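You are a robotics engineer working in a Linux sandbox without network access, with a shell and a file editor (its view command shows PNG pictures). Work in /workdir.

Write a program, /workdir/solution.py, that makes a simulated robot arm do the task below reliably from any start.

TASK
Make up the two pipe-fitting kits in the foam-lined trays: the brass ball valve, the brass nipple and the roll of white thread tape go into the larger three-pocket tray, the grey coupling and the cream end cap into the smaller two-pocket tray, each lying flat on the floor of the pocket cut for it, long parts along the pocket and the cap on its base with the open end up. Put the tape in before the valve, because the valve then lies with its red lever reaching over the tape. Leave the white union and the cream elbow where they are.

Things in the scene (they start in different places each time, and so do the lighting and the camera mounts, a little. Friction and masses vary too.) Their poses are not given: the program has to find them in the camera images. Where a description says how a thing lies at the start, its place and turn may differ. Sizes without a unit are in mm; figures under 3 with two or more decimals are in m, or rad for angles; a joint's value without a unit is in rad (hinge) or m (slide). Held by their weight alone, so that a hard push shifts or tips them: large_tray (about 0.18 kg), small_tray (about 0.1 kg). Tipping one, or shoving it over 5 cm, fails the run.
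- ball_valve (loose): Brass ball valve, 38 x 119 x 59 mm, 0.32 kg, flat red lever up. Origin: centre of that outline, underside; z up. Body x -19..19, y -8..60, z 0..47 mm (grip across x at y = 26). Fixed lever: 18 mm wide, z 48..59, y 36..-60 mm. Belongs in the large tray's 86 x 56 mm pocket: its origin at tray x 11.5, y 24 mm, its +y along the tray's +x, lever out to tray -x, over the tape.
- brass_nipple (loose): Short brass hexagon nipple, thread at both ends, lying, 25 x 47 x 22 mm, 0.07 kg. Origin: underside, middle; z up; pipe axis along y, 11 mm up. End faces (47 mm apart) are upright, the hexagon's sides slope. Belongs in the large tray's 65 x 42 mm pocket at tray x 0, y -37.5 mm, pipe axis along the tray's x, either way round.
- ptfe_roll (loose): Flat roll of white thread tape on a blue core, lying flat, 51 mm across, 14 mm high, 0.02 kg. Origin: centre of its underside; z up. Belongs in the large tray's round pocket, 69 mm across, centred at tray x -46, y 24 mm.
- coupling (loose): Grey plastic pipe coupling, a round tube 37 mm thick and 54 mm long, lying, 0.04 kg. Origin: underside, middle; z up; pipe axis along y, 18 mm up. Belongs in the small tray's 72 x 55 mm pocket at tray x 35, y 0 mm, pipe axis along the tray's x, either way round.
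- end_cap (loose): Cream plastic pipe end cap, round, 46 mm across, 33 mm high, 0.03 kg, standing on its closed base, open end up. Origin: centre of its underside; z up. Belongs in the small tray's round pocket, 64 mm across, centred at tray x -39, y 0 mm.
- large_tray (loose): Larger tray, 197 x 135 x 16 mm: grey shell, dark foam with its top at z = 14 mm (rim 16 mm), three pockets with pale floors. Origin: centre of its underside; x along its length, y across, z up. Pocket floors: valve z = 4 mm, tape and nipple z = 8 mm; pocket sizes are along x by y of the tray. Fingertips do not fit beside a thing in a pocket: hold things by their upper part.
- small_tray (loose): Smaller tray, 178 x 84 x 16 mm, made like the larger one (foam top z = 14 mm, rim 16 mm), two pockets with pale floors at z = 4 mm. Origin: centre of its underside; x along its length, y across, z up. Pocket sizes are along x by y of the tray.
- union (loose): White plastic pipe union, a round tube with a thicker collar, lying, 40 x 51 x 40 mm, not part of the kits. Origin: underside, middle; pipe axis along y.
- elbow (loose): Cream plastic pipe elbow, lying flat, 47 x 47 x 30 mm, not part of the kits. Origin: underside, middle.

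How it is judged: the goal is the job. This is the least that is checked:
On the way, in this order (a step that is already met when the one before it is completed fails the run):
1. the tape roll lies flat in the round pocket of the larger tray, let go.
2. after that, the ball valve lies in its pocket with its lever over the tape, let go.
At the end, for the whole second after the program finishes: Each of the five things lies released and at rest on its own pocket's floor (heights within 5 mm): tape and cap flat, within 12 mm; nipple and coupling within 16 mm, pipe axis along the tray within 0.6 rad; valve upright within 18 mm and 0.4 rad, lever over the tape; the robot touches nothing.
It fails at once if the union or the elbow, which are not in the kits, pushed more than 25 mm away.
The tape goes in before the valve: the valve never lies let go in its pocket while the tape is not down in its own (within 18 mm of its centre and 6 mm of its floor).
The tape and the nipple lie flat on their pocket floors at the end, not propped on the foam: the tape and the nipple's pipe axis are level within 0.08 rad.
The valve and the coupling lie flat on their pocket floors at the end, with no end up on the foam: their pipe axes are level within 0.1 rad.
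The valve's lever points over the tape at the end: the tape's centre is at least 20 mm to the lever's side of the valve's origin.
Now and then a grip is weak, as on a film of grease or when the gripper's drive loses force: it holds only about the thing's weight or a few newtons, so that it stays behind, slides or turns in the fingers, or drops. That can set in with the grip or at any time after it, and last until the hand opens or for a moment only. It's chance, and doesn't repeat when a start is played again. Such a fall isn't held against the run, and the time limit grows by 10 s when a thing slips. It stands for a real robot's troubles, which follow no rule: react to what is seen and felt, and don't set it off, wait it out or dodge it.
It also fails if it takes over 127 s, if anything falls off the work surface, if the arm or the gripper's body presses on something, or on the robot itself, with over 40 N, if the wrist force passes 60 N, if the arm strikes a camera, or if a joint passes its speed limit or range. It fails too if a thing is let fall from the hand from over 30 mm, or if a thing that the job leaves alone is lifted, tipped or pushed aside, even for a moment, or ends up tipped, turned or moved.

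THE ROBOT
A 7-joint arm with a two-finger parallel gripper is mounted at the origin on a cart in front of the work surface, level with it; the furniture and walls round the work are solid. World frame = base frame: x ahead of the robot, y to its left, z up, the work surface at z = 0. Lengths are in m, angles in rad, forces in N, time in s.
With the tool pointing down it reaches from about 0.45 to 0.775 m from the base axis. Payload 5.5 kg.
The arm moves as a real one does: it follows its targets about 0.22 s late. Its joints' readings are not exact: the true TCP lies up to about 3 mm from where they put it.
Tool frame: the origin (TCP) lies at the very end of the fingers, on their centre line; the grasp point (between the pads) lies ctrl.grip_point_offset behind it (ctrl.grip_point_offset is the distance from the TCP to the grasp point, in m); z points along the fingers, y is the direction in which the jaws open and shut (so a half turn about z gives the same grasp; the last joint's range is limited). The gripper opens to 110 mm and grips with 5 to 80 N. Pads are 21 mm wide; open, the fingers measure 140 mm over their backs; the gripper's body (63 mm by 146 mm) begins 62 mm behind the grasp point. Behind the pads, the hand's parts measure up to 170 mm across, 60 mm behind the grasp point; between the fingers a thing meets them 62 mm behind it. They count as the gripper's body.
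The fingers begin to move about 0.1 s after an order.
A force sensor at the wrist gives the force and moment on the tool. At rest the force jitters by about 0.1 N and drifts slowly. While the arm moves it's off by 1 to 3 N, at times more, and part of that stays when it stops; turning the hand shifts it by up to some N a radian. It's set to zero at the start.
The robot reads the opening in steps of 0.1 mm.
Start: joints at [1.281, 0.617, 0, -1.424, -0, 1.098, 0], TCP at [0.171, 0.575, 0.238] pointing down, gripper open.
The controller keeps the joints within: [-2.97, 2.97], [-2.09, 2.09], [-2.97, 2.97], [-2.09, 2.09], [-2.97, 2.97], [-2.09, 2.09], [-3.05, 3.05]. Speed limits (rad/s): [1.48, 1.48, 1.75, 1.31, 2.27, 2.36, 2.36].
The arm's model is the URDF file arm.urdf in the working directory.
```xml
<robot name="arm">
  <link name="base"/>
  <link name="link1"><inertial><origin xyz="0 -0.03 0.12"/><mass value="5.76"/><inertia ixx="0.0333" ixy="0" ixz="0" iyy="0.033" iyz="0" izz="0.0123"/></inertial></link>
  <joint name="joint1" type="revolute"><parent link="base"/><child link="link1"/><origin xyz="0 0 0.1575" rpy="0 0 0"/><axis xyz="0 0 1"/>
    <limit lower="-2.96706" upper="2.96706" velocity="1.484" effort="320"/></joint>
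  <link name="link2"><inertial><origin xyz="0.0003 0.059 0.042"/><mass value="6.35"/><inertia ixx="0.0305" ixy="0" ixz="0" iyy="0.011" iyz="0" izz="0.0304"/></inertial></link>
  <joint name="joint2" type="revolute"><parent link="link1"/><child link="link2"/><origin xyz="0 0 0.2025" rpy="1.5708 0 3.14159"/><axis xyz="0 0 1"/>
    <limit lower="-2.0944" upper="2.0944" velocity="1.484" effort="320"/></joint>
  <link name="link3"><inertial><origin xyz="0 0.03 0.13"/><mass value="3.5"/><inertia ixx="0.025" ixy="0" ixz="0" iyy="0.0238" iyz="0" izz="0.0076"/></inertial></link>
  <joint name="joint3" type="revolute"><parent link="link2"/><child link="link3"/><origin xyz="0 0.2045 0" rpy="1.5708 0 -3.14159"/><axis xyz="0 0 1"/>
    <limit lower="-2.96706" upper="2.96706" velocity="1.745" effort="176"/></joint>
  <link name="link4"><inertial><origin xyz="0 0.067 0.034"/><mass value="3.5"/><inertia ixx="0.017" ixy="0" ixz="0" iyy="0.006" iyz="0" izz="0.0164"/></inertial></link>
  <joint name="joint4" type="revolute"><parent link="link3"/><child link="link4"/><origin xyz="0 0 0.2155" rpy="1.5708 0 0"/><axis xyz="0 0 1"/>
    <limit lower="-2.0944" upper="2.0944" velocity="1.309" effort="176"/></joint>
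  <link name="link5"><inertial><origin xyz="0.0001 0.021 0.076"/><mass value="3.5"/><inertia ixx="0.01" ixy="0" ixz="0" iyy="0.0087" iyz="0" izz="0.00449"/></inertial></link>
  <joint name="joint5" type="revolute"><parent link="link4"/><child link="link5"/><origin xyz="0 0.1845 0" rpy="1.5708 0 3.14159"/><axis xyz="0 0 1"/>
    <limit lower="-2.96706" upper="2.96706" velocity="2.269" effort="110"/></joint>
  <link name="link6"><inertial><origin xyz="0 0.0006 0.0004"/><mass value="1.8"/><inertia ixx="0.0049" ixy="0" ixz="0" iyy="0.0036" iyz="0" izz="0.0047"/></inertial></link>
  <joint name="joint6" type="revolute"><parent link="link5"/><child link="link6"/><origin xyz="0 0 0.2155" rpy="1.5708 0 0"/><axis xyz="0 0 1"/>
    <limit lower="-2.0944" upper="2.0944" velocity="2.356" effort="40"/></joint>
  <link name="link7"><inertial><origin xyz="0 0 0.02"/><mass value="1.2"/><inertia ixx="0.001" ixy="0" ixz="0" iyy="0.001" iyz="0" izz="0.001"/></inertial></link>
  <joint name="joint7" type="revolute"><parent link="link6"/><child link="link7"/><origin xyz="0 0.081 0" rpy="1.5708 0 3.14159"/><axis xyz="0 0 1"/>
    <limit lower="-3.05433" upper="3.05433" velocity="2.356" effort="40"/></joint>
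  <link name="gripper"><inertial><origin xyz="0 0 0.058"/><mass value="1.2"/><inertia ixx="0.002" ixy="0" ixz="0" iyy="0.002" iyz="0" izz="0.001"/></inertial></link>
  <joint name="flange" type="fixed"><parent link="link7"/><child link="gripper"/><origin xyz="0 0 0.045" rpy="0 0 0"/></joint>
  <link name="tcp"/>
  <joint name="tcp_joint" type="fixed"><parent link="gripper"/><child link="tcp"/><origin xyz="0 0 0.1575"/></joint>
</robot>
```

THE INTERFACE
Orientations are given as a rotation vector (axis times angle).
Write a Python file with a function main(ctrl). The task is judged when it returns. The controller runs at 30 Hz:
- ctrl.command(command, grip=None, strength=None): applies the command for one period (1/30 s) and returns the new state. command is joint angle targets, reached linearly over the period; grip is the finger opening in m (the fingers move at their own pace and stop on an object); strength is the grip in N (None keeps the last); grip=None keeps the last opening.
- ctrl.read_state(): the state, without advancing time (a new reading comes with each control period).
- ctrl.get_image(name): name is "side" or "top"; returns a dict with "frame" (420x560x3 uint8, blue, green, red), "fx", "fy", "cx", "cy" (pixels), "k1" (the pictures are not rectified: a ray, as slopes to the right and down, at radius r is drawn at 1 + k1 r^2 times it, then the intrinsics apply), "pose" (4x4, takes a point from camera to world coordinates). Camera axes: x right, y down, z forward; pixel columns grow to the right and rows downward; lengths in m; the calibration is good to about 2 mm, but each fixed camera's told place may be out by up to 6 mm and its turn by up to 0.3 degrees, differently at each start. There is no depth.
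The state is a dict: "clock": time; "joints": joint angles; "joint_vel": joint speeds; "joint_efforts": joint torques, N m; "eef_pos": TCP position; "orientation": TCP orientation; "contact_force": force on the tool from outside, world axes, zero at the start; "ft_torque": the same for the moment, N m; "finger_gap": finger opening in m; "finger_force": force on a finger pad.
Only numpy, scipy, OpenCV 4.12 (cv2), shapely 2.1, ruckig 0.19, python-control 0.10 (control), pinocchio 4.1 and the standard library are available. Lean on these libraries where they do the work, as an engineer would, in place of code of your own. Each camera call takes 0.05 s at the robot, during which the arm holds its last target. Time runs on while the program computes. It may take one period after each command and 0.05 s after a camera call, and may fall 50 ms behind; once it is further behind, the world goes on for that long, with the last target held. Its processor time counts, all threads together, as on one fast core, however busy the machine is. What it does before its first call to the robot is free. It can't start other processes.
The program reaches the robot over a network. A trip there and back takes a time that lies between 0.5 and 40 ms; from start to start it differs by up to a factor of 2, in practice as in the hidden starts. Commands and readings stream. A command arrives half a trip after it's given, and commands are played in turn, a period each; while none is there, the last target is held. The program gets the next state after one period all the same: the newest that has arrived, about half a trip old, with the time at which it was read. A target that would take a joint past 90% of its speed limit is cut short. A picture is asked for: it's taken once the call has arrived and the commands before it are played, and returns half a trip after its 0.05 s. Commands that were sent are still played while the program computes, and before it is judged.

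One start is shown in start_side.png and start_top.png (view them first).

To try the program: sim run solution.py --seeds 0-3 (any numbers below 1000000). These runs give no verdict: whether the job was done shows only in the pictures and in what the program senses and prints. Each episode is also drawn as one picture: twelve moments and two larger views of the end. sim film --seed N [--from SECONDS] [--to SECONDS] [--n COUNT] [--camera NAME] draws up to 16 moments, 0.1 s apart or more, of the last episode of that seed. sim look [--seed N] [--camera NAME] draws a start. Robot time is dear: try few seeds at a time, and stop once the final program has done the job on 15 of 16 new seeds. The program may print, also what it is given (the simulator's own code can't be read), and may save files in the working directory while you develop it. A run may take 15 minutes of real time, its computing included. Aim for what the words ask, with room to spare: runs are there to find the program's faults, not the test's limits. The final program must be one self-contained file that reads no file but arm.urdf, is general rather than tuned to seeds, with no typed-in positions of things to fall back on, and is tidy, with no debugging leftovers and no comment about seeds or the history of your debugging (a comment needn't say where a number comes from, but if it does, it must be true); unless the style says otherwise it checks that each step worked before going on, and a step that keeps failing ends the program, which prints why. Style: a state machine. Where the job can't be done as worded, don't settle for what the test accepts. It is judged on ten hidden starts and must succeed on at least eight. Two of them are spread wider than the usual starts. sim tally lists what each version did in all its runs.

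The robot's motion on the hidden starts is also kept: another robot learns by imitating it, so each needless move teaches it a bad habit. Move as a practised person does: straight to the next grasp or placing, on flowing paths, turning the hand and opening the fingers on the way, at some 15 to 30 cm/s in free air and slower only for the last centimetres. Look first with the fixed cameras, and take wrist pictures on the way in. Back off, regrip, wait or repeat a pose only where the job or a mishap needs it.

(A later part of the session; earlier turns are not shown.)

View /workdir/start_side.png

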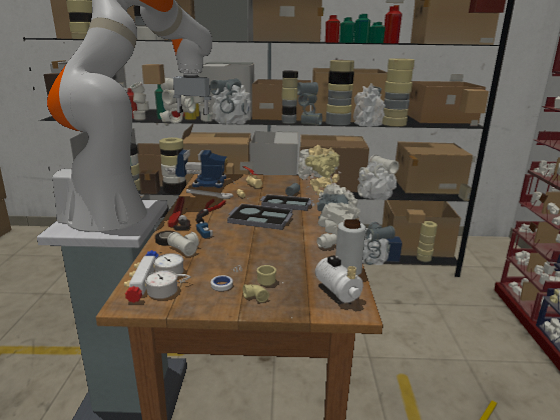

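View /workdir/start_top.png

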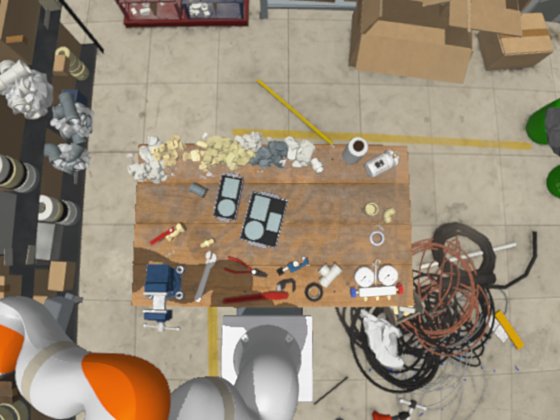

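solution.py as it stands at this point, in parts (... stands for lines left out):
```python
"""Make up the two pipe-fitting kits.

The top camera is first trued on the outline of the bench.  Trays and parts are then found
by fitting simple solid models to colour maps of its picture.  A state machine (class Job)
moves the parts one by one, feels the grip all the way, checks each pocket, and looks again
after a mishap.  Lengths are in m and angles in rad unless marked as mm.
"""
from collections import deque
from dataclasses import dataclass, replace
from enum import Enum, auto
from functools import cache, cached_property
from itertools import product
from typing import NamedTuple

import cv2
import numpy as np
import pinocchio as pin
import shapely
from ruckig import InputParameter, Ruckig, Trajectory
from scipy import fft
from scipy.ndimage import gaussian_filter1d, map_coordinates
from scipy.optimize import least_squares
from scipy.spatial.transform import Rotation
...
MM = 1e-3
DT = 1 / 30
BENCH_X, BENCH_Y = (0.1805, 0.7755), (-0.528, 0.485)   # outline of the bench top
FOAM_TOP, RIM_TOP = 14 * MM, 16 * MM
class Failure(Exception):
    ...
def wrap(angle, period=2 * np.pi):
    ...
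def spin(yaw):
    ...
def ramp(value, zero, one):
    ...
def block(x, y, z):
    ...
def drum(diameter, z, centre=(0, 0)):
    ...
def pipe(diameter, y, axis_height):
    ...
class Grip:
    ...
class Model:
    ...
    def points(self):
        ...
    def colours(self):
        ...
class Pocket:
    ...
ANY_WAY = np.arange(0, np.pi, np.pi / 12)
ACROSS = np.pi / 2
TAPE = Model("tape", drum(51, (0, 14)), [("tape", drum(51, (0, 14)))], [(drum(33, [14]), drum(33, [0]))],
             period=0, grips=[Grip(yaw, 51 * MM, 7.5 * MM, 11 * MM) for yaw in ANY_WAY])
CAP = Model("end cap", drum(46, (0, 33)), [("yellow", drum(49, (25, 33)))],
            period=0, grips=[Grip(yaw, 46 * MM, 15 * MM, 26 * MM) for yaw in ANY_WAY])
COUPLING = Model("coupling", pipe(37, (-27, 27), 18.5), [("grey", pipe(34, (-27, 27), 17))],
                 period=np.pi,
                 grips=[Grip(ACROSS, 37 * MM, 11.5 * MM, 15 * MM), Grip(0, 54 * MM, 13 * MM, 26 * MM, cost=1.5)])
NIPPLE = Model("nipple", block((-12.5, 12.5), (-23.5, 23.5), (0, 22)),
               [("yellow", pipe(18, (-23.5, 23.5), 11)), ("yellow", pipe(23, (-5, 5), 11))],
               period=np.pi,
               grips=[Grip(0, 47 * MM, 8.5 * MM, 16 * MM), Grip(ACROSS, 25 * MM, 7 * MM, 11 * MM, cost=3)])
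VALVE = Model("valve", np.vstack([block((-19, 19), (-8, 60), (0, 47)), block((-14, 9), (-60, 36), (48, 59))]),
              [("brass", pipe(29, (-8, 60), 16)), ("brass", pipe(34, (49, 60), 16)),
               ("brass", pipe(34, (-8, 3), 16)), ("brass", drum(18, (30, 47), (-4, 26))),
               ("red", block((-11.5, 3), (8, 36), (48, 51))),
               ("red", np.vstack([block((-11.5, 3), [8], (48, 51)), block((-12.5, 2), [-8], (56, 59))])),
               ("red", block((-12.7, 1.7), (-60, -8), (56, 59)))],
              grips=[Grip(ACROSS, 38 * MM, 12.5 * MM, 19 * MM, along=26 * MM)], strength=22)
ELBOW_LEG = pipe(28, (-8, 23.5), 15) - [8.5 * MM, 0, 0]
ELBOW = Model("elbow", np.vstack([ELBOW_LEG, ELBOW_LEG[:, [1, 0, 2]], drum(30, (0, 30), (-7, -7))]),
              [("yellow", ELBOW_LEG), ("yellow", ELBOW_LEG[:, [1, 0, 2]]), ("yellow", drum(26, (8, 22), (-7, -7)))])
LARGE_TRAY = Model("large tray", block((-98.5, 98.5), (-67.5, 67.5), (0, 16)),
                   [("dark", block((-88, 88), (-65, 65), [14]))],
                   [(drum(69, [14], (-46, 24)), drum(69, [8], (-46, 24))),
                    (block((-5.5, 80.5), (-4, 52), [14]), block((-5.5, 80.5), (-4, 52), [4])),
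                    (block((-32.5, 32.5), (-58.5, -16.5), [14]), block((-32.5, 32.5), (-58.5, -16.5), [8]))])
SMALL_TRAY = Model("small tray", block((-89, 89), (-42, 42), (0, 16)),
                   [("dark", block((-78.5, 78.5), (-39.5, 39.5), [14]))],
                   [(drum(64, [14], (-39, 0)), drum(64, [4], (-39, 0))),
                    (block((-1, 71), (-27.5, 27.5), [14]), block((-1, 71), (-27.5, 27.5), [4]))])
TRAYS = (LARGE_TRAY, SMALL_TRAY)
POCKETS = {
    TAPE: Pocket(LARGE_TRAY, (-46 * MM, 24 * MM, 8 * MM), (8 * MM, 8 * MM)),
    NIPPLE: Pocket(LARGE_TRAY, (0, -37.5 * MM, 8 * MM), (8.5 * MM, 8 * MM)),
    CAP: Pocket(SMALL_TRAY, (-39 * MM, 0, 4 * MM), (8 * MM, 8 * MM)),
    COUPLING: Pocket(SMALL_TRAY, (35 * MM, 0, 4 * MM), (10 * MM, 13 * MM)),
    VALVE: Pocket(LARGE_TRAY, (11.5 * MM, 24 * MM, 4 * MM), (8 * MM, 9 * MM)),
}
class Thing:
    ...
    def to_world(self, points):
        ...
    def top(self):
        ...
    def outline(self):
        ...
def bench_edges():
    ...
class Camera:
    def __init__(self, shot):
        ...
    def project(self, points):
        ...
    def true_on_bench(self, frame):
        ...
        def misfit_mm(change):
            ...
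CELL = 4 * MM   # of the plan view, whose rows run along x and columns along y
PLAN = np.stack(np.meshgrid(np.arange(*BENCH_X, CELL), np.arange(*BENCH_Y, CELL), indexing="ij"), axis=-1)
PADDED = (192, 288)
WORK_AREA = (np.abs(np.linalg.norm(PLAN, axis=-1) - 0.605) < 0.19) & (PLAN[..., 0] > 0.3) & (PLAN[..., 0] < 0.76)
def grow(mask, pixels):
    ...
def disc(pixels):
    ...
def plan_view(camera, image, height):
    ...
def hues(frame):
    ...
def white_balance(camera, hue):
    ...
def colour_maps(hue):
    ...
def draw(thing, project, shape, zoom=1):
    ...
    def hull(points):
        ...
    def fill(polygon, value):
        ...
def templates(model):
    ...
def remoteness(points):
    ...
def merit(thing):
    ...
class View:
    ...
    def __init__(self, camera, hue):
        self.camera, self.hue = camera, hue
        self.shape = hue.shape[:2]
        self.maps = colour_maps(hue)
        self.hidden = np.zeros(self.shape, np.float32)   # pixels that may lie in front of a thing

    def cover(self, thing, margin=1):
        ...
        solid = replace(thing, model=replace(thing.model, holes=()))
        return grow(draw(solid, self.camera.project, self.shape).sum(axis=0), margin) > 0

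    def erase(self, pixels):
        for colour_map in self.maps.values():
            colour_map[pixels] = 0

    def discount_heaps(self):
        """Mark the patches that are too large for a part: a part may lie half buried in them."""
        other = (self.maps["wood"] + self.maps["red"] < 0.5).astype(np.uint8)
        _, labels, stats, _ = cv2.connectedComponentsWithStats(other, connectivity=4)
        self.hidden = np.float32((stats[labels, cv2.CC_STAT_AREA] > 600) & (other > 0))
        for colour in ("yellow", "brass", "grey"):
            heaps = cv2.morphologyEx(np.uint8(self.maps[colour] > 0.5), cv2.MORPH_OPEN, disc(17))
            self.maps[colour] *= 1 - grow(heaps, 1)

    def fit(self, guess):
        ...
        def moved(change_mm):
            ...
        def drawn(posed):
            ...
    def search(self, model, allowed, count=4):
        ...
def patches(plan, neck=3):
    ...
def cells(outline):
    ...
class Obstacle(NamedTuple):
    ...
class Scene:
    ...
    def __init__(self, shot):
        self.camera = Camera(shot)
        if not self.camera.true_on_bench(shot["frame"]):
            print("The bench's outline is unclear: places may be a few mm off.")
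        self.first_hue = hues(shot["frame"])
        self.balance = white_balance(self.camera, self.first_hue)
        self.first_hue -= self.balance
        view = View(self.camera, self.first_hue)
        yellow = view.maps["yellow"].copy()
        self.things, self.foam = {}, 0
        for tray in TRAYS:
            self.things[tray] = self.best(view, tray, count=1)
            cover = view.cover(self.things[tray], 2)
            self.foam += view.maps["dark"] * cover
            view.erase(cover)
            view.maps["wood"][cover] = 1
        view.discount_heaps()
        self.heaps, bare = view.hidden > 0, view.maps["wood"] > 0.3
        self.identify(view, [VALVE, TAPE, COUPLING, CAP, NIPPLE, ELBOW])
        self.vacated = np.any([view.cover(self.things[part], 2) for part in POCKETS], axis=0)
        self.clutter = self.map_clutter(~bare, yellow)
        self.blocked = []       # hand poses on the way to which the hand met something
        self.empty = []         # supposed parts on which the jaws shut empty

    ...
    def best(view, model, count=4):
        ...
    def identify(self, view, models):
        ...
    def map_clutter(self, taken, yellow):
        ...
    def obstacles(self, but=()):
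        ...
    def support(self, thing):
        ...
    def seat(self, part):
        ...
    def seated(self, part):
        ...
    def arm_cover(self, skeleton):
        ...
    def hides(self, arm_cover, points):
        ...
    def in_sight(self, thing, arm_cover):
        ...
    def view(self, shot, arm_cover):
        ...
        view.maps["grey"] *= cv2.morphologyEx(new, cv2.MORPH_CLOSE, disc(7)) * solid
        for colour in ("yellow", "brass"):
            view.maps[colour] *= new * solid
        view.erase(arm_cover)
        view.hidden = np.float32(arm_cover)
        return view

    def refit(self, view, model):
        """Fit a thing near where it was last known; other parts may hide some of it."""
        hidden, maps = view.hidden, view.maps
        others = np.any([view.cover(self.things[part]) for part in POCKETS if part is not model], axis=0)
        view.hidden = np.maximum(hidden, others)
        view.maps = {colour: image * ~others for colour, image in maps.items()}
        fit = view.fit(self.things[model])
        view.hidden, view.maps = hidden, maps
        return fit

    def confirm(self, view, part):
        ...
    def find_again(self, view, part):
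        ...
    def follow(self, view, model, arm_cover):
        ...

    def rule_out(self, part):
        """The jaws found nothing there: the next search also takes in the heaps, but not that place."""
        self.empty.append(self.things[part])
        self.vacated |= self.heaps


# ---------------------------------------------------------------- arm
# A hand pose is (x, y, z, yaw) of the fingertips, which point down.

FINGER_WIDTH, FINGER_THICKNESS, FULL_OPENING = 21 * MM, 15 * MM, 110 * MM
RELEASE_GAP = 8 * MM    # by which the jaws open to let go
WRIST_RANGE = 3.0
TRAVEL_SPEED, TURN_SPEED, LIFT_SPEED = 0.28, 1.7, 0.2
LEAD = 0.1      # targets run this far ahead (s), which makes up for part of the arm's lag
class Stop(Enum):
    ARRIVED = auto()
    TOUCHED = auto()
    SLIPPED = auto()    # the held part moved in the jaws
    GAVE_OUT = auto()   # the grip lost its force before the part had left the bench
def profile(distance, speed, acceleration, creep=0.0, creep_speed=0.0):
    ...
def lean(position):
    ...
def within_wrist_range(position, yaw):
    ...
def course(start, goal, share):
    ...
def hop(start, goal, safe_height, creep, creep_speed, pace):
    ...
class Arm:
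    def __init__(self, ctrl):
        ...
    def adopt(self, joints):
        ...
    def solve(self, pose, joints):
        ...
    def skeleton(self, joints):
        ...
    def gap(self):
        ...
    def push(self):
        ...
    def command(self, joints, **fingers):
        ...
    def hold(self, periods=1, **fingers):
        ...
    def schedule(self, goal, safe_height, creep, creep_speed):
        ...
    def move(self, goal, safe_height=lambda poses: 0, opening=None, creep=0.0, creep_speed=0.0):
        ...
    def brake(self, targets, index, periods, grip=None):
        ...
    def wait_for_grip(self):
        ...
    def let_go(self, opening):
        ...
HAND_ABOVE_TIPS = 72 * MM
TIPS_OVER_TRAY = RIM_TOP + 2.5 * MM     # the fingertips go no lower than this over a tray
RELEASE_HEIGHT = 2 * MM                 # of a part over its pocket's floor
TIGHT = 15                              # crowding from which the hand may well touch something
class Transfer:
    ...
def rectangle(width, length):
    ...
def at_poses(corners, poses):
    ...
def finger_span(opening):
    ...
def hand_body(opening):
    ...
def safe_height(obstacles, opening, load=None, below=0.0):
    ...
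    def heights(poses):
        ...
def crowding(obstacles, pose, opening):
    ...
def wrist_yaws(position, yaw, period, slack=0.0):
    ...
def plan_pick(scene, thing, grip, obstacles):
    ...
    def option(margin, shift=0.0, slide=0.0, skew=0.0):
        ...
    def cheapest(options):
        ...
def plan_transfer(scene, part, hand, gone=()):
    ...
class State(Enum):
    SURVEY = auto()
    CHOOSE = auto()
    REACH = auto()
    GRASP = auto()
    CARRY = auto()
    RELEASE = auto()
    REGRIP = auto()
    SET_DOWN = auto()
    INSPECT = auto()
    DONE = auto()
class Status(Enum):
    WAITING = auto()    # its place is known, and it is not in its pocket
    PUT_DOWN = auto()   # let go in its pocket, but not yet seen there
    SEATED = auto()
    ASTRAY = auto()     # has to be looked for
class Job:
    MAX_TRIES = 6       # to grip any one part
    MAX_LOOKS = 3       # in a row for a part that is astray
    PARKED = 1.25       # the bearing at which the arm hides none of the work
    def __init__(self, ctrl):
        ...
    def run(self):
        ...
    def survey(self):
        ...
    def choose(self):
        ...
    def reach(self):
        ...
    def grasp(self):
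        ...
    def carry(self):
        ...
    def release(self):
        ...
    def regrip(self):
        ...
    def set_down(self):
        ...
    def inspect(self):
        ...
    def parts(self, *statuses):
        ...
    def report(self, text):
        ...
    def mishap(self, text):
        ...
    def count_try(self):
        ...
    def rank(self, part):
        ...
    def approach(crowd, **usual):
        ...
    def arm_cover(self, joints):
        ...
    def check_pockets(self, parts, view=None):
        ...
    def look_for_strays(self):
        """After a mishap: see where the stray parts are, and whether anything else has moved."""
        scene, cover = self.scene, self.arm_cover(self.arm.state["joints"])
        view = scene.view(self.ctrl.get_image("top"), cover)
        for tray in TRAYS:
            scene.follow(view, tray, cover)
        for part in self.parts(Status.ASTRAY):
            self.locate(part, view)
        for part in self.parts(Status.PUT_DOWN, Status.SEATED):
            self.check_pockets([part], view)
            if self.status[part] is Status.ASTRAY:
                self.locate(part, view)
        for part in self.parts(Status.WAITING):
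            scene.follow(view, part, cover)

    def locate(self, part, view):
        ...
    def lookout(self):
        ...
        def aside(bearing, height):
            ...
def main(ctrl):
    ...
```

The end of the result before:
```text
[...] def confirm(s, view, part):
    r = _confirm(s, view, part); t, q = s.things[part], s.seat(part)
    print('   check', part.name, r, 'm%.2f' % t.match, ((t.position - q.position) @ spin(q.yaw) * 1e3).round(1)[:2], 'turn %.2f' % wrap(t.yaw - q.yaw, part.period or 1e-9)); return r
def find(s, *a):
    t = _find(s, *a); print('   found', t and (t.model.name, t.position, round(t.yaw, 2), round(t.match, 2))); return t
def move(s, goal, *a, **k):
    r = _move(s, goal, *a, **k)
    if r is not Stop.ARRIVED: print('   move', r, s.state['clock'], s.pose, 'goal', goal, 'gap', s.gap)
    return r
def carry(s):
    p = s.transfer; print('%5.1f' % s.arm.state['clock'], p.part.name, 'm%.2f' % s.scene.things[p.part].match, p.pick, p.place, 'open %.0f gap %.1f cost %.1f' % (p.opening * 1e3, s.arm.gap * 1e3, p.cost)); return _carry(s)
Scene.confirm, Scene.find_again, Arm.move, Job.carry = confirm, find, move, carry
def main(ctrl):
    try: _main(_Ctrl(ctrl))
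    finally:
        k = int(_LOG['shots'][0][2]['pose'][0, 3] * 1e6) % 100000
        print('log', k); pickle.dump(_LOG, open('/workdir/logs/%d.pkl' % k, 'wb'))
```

```bash
cd /workdir && sed -n 880,912p solution.py; sim tally | tail -30; cat dev/drop2.py
```

```text


def plan_pick(scene, thing, grip, obstacles):
    """Cost, crowding, opening and hand pose of the best way to come down on a part with this grip.

    Where there is no room, the hand comes down off centre or askew, and the jaws draw the part into line.
    """
    trays = [scene.things[tray].outline for tray in TRAYS]
    unsure = (2.2 + 7 * ramp(thing.match, 0.6, 0.4)) * MM

    def option(margin, shift=0.0, slide=0.0, skew=0.0):
        opening = grip.width + 2 * (margin + abs(shift)) + abs(skew) * FINGER_WIDTH
        yaw = thing.yaw + grip.yaw + skew
        pose = np.r_[thing.to_world([0, grip.along, grip.height]) + spin(yaw) @ [slide, shift, 0], yaw]
        over_tray = shapely.dwithin(trays, at_poses(finger_span(opening), pose)[0], 2.5 * MM).any()
        raised = max(TIPS_OVER_TRAY - pose[2], 0) * over_tray
        pose[2] += raised + lean(pose) * opening / 2
        tried = sum(np.linalg.norm(pose[:2] - other[:2]) < 8 * MM and abs(wrap(yaw - other[3], np.pi)) < 0.2
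                    for other in scene.blocked)
        unfit = grip.height + raised > grip.limit or opening > FULL_OPENING
        crowd = crowding(obstacles, pose, opening) + 30 * tried + 200 * unfit
        cost = (grip.cost + crowd + 30 * np.exp(-margin / unsure) + 40 * margin
                + 400 * (raised + abs(shift) + abs(slide)) + 20 * abs(skew))
        return cost, crowd, opening, pose

    def cheapest(options):
        return min(options, key=lambda entry: entry[0])

    best = cheapest(option(margin * MM) for margin in (4, 7, 12, 22))
    if best[1] > TIGHT / 2 and thing.model.period:
        skews = [0] if thing.model is VALVE else [-0.5, -0.25, 0, 0.25, 0.5]
        best = cheapest([best] + [option(6 * MM, slide=slide * MM) for slide in (-4, 4)]
                        + [option(6 * MM, shift * MM, skew=skew) for shift in range(-24, 25, 8) for skew in skews])
version 1, dev/grab.py: 1 runs, on seeds 0; peak wrist force 0 N, highest fall 0 mm, largest shift of a thing to be left alone 0 mm
version 2, dev/probe.py: 1 runs, on seeds 0; peak wrist force 1 N, highest fall 0 mm, largest shift of a thing to be left alone 0 mm
version 3, dev/grab.py: 8 runs, on seeds 1-8; peak wrist force 0 N, highest fall 0 mm, largest shift of a thing to be left alone 1 mm
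version 4, dev/probe2.py: 1 runs, on seeds 4; peak wrist force 70 N, highest fall 0 mm, largest shift of a thing to be left alone 0 mm
version 5, dev/probe2.py: 1 runs, on seeds 4; peak wrist force 58 N, highest fall 0 mm, largest shift of a thing to be left alone 0 mm
version 6, dev/run.py: 10 runs, on seeds 0-9; peak wrist force 20 N, highest fall 1 mm, largest shift of a thing to be left alone 2 mm
version 7, dev/run2.py: 3 runs, on seeds 2,8-9; peak wrist force 2 N, highest fall 0 mm, largest shift of a thing to be left alone 1 mm
version 8, dev/run2.py: 4 runs, on seeds 11-14; peak wrist force 61 N, highest fall 19 mm, largest shift of a thing to be left alone 2 mm
version 9, dev/run.py: 5 runs, on seeds 12,23,67,70,87; peak wrist force 44 N, highest fall 1 mm, largest shift of a thing to be left alone 2 mm
version 10, dev/run2.py: 3 runs, on seeds 6,9,13; peak wrist force 34 N, highest fall 10 mm, largest shift of a thing to be left alone 0 mm
version 11, dev/run2.py: 4 runs, on seeds 6,9,14,16; peak wrist force 64 N, highest fall 18 mm, largest shift of a thing to be left alone 0 mm
The program as it stands hasn't run.

# drops the valve, cap and coupling at travel speed from 28 mm, once each
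import random
_J=[None];_done=set();_left=[0];_cmd=_Ctrl.command;_init=Job.__init__;_sh=safe_height;_at={}
def init(s,c): _init(s,c);_J[0]=s;random.seed(int(s.arm.state['joint_vel'][0]*1e7))
Job.__init__=init
def safe_height(o,op,load=None,below=0.):
    f=_sh(o,op,load,below)
    if load is None or _J[0].transfer.part in _done: return f
    g=_sh([x for x in o if x.top<.1],op,load,below)
    def h(P):
        d=np.linalg.norm(P[:,:2]-P[0,:2],axis=1);a=g(P)-.0105;first=a[(d<.6*d[-1])].max()
        return np.full(len(P),below+.0155) if first<below+.03 and _J[0].transfer.part is not NIPPLE else f(P)
    return h
def command(s,q,grip=None,strength=None):
    j=_J[0]
    if _left[0]:
        _left[0]-=1;grip=j.transfer.width+.012 if _left[0] else 0.
    elif j and j.arm.held_gap and j.transfer.part not in _done:
        p=j.transfer;e=j.arm.state['eef_pos'];d=np.linalg.norm(e[:2]-p.pick[:2])/np.linalg.norm(p.place[:2]-p.pick[:2])
        if .6>d>_at.setdefault(p.part,random.uniform(.2,.45)) and e[2]-p.pick[2]<.0285:
            _done.add(p.part);_left[0]=6;print('   DROP',p.part.name,e)
    return _cmd(s,q,grip=grip,strength=strength)
_Ctrl.command=command
```

```bash
cd /workdir && cp solution.py dev/sol_v11.py && ls -lt logs | head -8; cat dev/crop2.py; cat dev/plans.py | head -40
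```

```text
total 111736
-rw-r--r-- 1 agent agent 15099583 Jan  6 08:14 64724.pkl
-rw-r--r-- 1 agent agent  5503992 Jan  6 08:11 67015.pkl
-rw-r--r-- 1 agent agent  5459881 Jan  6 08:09 64871.pkl
-rw-r--r-- 1 agent agent  7000865 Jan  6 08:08 75050.pkl
-rw-r--r-- 1 agent agent  4788110 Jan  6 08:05 91028.pkl
-rw-r--r-- 1 agent agent  4722999 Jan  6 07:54 69486.pkl
-rw-r--r-- 1 agent agent  3236101 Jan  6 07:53 74162.pkl
import sys,pickle,numpy as np,cv2
sys.path.insert(0,'.');from solution import *
class Cc:
    def read_state(s): return dict(joints=np.zeros(7),contact_force=0)
arm=Arm(Cc());o=[]
for k in sys.argv[1:]:
    k,nm,i=k.split(':');p={'c':COUPLING,'t':TAPE}[nm]
    L=pickle.load(open('logs/%s.pkl'%k,'rb'));sh=[s for s in L['shots'] if s[0]=='top'];sc=Scene(sh[0][2])
    for q in POCKETS: sc.things[q]=sc.seat(q)
    _,st,im=sh[int(i)];v=sc.view(im,sc.arm_cover(arm.skeleton(st['joints'])));t=sc.refit(v,p);print(k,t.match,(t.position-sc.seat(p).position)*1e3)
    lo=sc.camera.project(t.position).astype(int)-20;w=np.s_[lo[1]:lo[1]+40,lo[0]:lo[0]+40];row=[]
    for a in (im['frame'][w],np.dstack([v.maps[p.colours[0]][w]*255]*3).astype('u1')):
        a=cv2.resize(a,None,fx=10,fy=10,interpolation=cv2.INTER_CUBIC)
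        for mm in draw(t,lambda x:(sc.camera.project(x)-lo+.5)*10-.5,(400,400)): cv2.drawContours(a,cv2.findContours((mm>0).astype('u1'),cv2.RETR_LIST,cv2.CHAIN_APPROX_NONE)[0],-1,(0,255,0),1)
        row.append(a)
    o.append(np.hstack(row))
cv2.imwrite('/tmp/a.png',np.vstack([np.hstack(o[i:i+2]) for i in range(0,len(o),2)]))
import sys,pickle,time;sys.path.insert(0,'.')
from solution import *
np.set_printoptions(precision=3,suppress=True,linewidth=200)
S=pickle.load(open('set.pkl','rb'));tiles={};import glob;SIDE=[pickle.load(open(f,'rb'))['side'] for f in sorted(glob.glob('data/g*.pkl'))]
class Cc:
    def read_state(s): return dict(joints=np.array([1.281,.617,0,-1.424,0,1.098,0]),contact_force=np.zeros(3),finger_gap=.11)
for s,d in S.items():
    j=Job(Cc());j.scene=sc=Scene(d);img=cv2.resize(d['frame'],None,fx=3,fy=3,interpolation=cv2.INTER_CUBIC)
    def poly(g,z,c):
        for p in shapely.get_parts(g):
            P=np.array(p.exterior.coords);cv2.polylines(img,[(sc.camera.project(np.c_[P,P[:,0]*0+z])*3+1).astype('i4')],1,c)
    for o in sc.clutter: poly(o.outline,.02,(0,255,0) if o.weight<5 else (0,0,255) if o.top>.1 else (255,0,0))
    msg=[];tall=shapely.union_all([o.outline for o in sc.clutter if o.top>.1]);dd=[tall.distance(shapely.Point(p)) for p in ((.705,-.285),(.72,-.315),(.73,-.28),(.31,.39),(.31,.43))]
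    if max(dd)>.003: print(s,'TALL',np.array(dd))
    for k in range(5):
        assert j.choose() is State.REACH;p=j.transfer;a=j.arm
        P,T=a.schedule(p.pick,safe_height(sc.obstacles(),p.opening),.01,.06);a.adopt(T[-1]);P,T=a.schedule(p.place,safe_height(sc.obstacles([p.part]),p.opening),.01,.06);a.adopt(T[-1])
        poly(at_poses(finger_span(p.opening),p.pick)[0],.015,(255,255,0))
        if max(p.pick_crowding,p.place_crowding)>TIGHT or p.pick[2]>.018 or np.linalg.norm(p.pick[:2]-sc.things[p.part].to_world([0,p.part.grips[0].along,0])[:2])>.002:
            msg.append((p.part.name,p.pick,int(p.pick_crowding),int(p.place_crowding),int(p.opening*1e3),int(1e3*np.linalg.norm(p.pick[:2]-sc.things[p.part].to_world([0,p.part.grips[0].along,0])[:2]))));poly(at_poses(hand_body(p.opening),p.pick)[0],.02,(255,0,255))
        sc.things[p.part]=sc.seat(p.part);j.status[p.part]=Status.SEATED
    if msg: print(s,msg)
    cv2.putText(img,str(s),(380,440),0,1,(0,0,255),2);tiles[s]=img[410:900,360:1300]
pickle.dump(tiles,open('/tmp/tiles.pkl','wb'))
```

```bash
cd /workdir && cat > /tmp/e.py <<'EOF'
s=open('solution.py').read()
def R(a,b):
    global s
    assert s.count(a)==1,(s.count(a),a); s=s.replace(a,b)
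R("from collections import deque\n","from collections import deque\nfrom copy import copy\n")
R("""        self.camera, self.hue = camera, hue
""","""        self.camera = camera
""")
R('''    def discount_heaps(self):
''','''    def without(self, things, margin):
        """A copy in which these things are blanked out, and may hide whatever is sought."""
        pixels = np.any([self.cover(thing, margin) for thing in things], axis=0)
        view = copy(self)
        view.maps = {colour: image * ~pixels for colour, image in self.maps.items()}
        view.hidden = np.maximum(self.hidden, pixels)
        return view

    def discount_heaps(self):
''')
a=s.index("    def refit(self, view, model):"); b=s.index("# ---------------------------------------------------------------- arm")
s=s[:a]+'''    def other_parts(self, part):
        return [self.things[other] for other in POCKETS if other is not part]

    def refit(self, view, part):
        """Fit a part near where it was last known."""
        return view.without(self.other_parts(part), 1).fit(self.things[part])

    def confirm(self, view, part):
        """Whether a part that was put down is seen lying in its pocket."""
        self.things[part] = self.refit(view, part)
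        return self.things[part].match > 0.25 and self.seated(part)

    def find_again(self, view, part):
        """Search the whole bench for a part; the best fit, or None."""
        phantoms = [thing for thing in self.phantoms if thing.model is part]
        view = view.without(self.other_parts(part) + phantoms, 0)
        fits = view.search(part, WORK_AREA)
        if not fits:
            return None
        thing = fits[0]
        return view.fit(replace(thing, position=np.r_[thing.position[:2], self.support(thing)]))

    def rule_out(self, part):
        """The jaws shut empty on a part.  If it was seen in a heap, it was a spare: search the heaps anew."""
        thing = self.things[part]
        if self.hides(grow(self.heaps, 2), thing.to_world(part.bulk)):
            self.phantoms.append(thing)
            self.vacated |= self.heaps

    def follow_part(self, view, part, arm_cover):
        """Take note if a mishap has shifted a part a little."""
        known = self.things[part]
        if self.in_sight(known, arm_cover):
            fit = self.refit(view, part)
            if fit.match > 0.55 and fit.outline.hausdorff_distance(known.outline) > 2.5 * MM:
                self.things[part] = fit

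    def follow_tray(self, view, tray, arm_cover):
        """Take note if a mishap has shifted a tray, and with it what lies in it and its first picture."""
        known = self.things[tray]
        if not self.in_sight(known, arm_cover):
            return
        fits = view.search(tray, np.linalg.norm(PLAN - known.position[:2], axis=-1) < 0.06, count=1)
        moved = max([view.fit(known), *fits], key=lambda fit: fit.match)
        if moved.match < 0.55 or moved.outline.hausdorff_distance(known.outline) < 2.5 * MM:
            return
        self.things[tray], turn = moved, moved.yaw - known.yaw
        for part in POCKETS:
            thing = self.things[part]
            if known.outline.contains(thing.outline.centroid):
                position = moved.to_world((thing.position - known.position) @ spin(known.yaw))
                self.things[part] = replace(thing, position=position, yaw=thing.yaw + turn)
        corners = tray.bulk[1::2][:3]
        warp = cv2.getAffineTransform(*(np.float32(self.camera.project(t.to_world(corners))) for t in (known, moved)))
        before, after = (view.cover(thing, 3) for thing in (known, moved))
        for image in (self.first_hue, self.foam):
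            warped = cv2.warpAffine(image, warp, view.shape[::-1])
            image[before] = np.median(image[(grow(before, 3) > 0) & ~before], axis=0)
            image[after] = warped[after]


'''+s[b:]
R("self.empty = []         # supposed parts on which the jaws shut empty","self.phantoms = []      # spares in the heaps that were taken for parts")
R('''        view = scene.view(self.ctrl.get_image("top"), cover)
        for tray in TRAYS:
            scene.follow(view, tray, cover)
''','''        shot = self.ctrl.get_image("top")
        view = scene.view(shot, cover)
        if any([scene.follow_tray(view, tray, cover) for tray in TRAYS]):
            view = scene.view(shot, cover)
''')
R('''        """Take note if a mishap has shifted a tray, and with it what lies in it and its first picture."""
        known = self.things[tray]
        if not self.in_sight(known, arm_cover):
            return
''','''        """Whether a mishap has shifted a tray; what lies in it and its first picture then move with it."""
        known = self.things[tray]
        if not self.in_sight(known, arm_cover):
            return False
''')
R('''< 2.5 * MM:
            return
''','''< 2.5 * MM:
            return False
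''')
R('''            image[after] = warped[after]
''','''            image[after] = warped[after]
        return True
''')
R("scene.follow(view, part, cover)","scene.follow_part(view, part, cover)")
open('solution.py','w').write(s)
EOF
python3 /tmp/e.py
cat > dev/t16.py <<'EOF'
import sys,pickle,numpy as np,cv2
sys.path.insert(0,'.');from solution import *
np.set_printoptions(precision=3,suppress=True,linewidth=200)
class Cc:
    def read_state(s): return dict(joints=np.zeros(7),contact_force=0)
arm=Arm(Cc());o=[]
L=pickle.load(open('logs/%s.pkl'%sys.argv[1],'rb'));sh=[s for s in L['shots'] if s[0]=='top']
for i,(_,st,im) in enumerate(sh[1:],1):
    sc=Scene(sh[0][2]);old={t:sc.things[t] for t in TRAYS}
    for q in POCKETS: sc.things[q]=sc.seat(q)
    c=sc.arm_cover(arm.skeleton(st['joints']));v=sc.view(im,c)
    r=[sc.follow_tray(v,t,c) for t in TRAYS]
    print(i,round(st['clock'],1),r,[(sc.in_sight(old[t],c),round(v.fit(old[t]).match,2),round(sc.things[t].match,2),(sc.things[t].position-old[t].position)[:2],round(sc.things[t].yaw-old[t].yaw,2)) for t in TRAYS])
    if any(r):
        v=sc.view(im,c)
        for q in POCKETS: sc.confirm(v,q)
        a=cv2.resize(im['frame'],None,fx=4,fy=4,interpolation=cv2.INTER_CUBIC)
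        for q in POCKETS:
            if sc.things[q].match<.25 or not sc.seated(q): sc.things[q]=sc.find_again(v,q) or sc.things[q]
        print('  ',[(q.name,round(sc.things[q].match,2),sc.seated(q)) for q in POCKETS])
        for m,t in sc.things.items():
            for mm in draw(t,lambda x:(sc.camera.project(x)+.5)*4-.5,a.shape[:2]): cv2.drawContours(a,cv2.findContours((mm>0).astype('u1'),cv2.RETR_LIST,cv2.CHAIN_APPROX_NONE)[0],-1,(0,255,0),1)
        p=(sc.camera.project(old[LARGE_TRAY].position)*4).astype(int);o.append(a[p[1]-220:p[1]+220,p[0]-220:p[0]+220])
if o: cv2.imwrite('/tmp/a.png',np.hstack(o[:3]))
EOF
for k in 64724 67015 64871 75050; do echo $k; python3 dev/t16.py $k; done; python3 dev/t16.py 64724 >/dev/null
```

```text
64724
1 8.4 [False, False] [(False, 0.7, 0.82, array([0., 0.]), np.float64(0.0)), (True, 0.74, 0.73, array([0., 0.]), np.float64(0.0))]
2 12.1 [False, False] [(False, 0.79, 0.82, array([0., 0.]), np.float64(0.0)), (True, 0.74, 0.73, array([0., 0.]), np.float64(0.0))]
3 18.4 [False, False] [(True, 0.81, 0.82, array([0., 0.]), np.float64(0.0)), (True, 0.71, 0.73, array([0., 0.]), np.float64(0.0))]
4 22.0 [False, False] [(False, 0.3, 0.82, array([0., 0.]), np.float64(0.0)), (True, 0.72, 0.73, array([0., 0.]), np.float64(0.0))]
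5 29.2 [False, False] [(True, 0.81, 0.82, array([0., 0.]), np.float64(0.0)), (True, 0.71, 0.73, array([0., 0.]), np.float64(0.0))]
6 34.2 [False, False] [(False, 0.77, 0.82, array([0., 0.]), np.float64(0.0)), (True, 0.7, 0.73, array([0., 0.]), np.float64(0.0))]
7 36.8 [False, False] [(False, 0.0, 0.82, array([0., 0.]), np.float64(0.0)), (False, 0.66, 0.73, array([0., 0.]), np.float64(0.0))]
8 39.8 [False, False] [(True, 0.14, 0.82, array([0., 0.]), np.float64(0.0)), (True, 0.7, 0.73, array([0., 0.]), np.float64(0.0))]
9 55.0 [False, False] [(True, 0.14, 0.82, array([0., 0.]), np.float64(0.0)), (False, 0.0, 0.73, array([0., 0.]), np.float64(0.0))]
10 58.1 [False, False] [(True, 0.14, 0.82, array([0., 0.]), np.float64(0.0)), (True, 0.7, 0.73, array([0., 0.]), np.float64(0.0))]
11 68.8 [False, False] [(False, 0.17, 0.82, array([0., 0.]), np.float64(0.0)), (True, 0.7, 0.73, array([0., 0.]), np.float64(0.0))]
12 71.1 [False, False] [(True, 0.15, 0.82, array([0., 0.]), np.float64(0.0)), (True, 0.7, 0.73, array([0., 0.]), np.float64(0.0))]
13 82.2 [False, False] [(False, 0.17, 0.82, array([0., 0.]), np.float64(0.0)), (True, 0.7, 0.73, array([0., 0.]), np.float64(0.0))]
14 84.4 [False, False] [(True, 0.14, 0.82, array([0., 0.]), np.float64(0.0)), (True, 0.7, 0.73, array([0., 0.]), np.float64(0.0))]
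15 95.0 [False, False] [(False, 0.17, 0.82, array([0., 0.]), np.float64(0.0)), (True, 0.7, 0.73, array([0., 0.]), np.float64(0.0))]
16 97.2 [False, False] [(True, 0.14, 0.82, array([0., 0.]), np.float64(0.0)), (True, 0.7, 0.73, array([0., 0.]), np.float64(0.0))]
17 108.4 [False, False] [(False, 0.17, 0.82, array([0., 0.]), np.float64(0.0)), (True, 0.7, 0.73, array([0., 0.]), np.float64(0.0))]
18 110.6 [False, False] [(True, 0.14, 0.82, array([0., 0.]), np.float64(0.0)), (True, 0.7, 0.73, array([0., 0.]), np.float64(0.0))]
67015
1 7.8 [False, False] [(False, 0.78, 0.81, array([0., 0.]), np.float64(0.0)), (True, 0.72, 0.72, array([0., 0.]), np.float64(0.0))]
2 12.6 [False, False] [(True, 0.78, 0.81, array([0., 0.]), np.float64(0.0)), (True, 0.72, 0.72, array([0., 0.]), np.float64(0.0))]
3 19.2 [False, False] [(True, 0.74, 0.81, array([0., 0.]), np.float64(0.0)), (True, 0.7, 0.72, array([0., 0.]), np.float64(0.0))]
4 25.2 [False, False] [(False, 0.69, 0.81, array([0., 0.]), np.float64(0.0)), (True, 0.7, 0.72, array([0., 0.]), np.float64(0.0))]
5 29.7 [True, False] [(True, 0.39, 0.76, array([-0.006,  0.017]), np.float64(0.05)), (True, 0.7, 0.72, array([0., 0.]), np.float64(0.0))]
   [('tape', 0.46, np.True_), ('nipple', 0.81, np.False_), ('end cap', 0.87, np.True_), ('coupling', 0.77, np.True_), ('valve', 0.59, np.False_)]
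6 32.4 [True, False] [(True, 0.39, 0.8, array([-0.006,  0.017]), np.float64(0.05)), (True, 0.7, 0.72, array([0., 0.]), np.float64(0.0))]
   [('tape', 0.59, np.True_), ('nipple', 0.79, np.False_), ('end cap', 0.88, np.True_), ('coupling', 0.76, np.True_), ('valve', 0.6, np.False_)]
64871
1 9.6 [False, False] [(True, 0.8, 0.8, array([0., 0.]), np.float64(0.0)), (True, 0.71, 0.7, array([0., 0.]), np.float64(0.0))]
2 14.2 [False, False] [(False, 0.75, 0.8, array([0., 0.]), np.float64(0.0)), (True, 0.71, 0.7, array([0., 0.]), np.float64(0.0))]
3 19.6 [False, False] [(False, 0.77, 0.8, array([0., 0.]), np.float64(0.0)), (True, 0.67, 0.7, array([0., 0.]), np.float64(0.0))]
4 23.4 [False, True] [(False, 0.52, 0.8, array([0., 0.]), np.float64(0.0)), (True, 0.16, 0.68, array([0.009, 0.036]), np.float64(5.81))]
   [('tape', 0.33, np.True_), ('nipple', 0.57, np.False_), ('end cap', 0.85, np.False_), ('coupling', 0.53, np.True_), ('valve', 0.68, np.False_)]
5 29.6 [False, True] [(True, 0.8, 0.8, array([0., 0.]), np.float64(0.0)), (True, 0.14, 0.66, array([0.011, 0.039]), np.float64(5.78))]
   [('tape', 0.54, np.True_), ('nipple', 0.71, np.True_), ('end cap', 0.85, np.False_), ('coupling', 0.54, np.True_), ('valve', 0.35, np.False_)]
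6 34.3 [False, True] [(False, 0.74, 0.8, array([0., 0.]), np.float64(0.0)), (True, 0.14, 0.66, array([0.011, 0.039]), np.float64(5.78))]
   [('tape', 0.57, np.True_), ('nipple', 0.72, np.True_), ('end cap', 0.86, np.False_), ('coupling', 0.54, np.True_), ('valve', 0.62, np.True_)]
75050
1 7.1 [False, False] [(True, 0.81, 0.81, array([0., 0.]), np.float64(0.0)), (False, 0.0, 0.74, array([0., 0.]), np.float64(0.0))]
2 12.0 [False, False] [(True, 0.8, 0.81, array([0., 0.]), np.float64(0.0)), (True, 0.74, 0.74, array([0., 0.]), np.float64(0.0))]
3 15.8 [False, False] [(True, 0.76, 0.81, array([0., 0.]), np.float64(0.0)), (True, 0.74, 0.74, array([0., 0.]), np.float64(0.0))]
4 22.1 [False, False] [(True, 0.8, 0.81, array([0., 0.]), np.float64(0.0)), (True, 0.73, 0.74, array([0., 0.]), np.float64(0.0))]
5 26.0 [False, False] [(True, 0.8, 0.81, array([0., 0.]), np.float64(0.0)), (True, 0.73, 0.74, array([0., 0.]), np.float64(0.0))]
6 32.2 [False, False] [(True, 0.8, 0.81, array([0., 0.]), np.float64(0.0)), (False, 0.67, 0.74, array([0., 0.]), np.float64(0.0))]
7 36.5 [False, False] [(False, 0.73, 0.81, array([0., 0.]), np.float64(0.0)), (True, 0.72, 0.74, array([0., 0.]), np.float64(0.0))]
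8 42.5 [False, False] [(True, 0.78, 0.81, array([0., 0.]), np.float64(0.0)), (True, 0.72, 0.74, array([0., 0.]), np.float64(0.0))]
```

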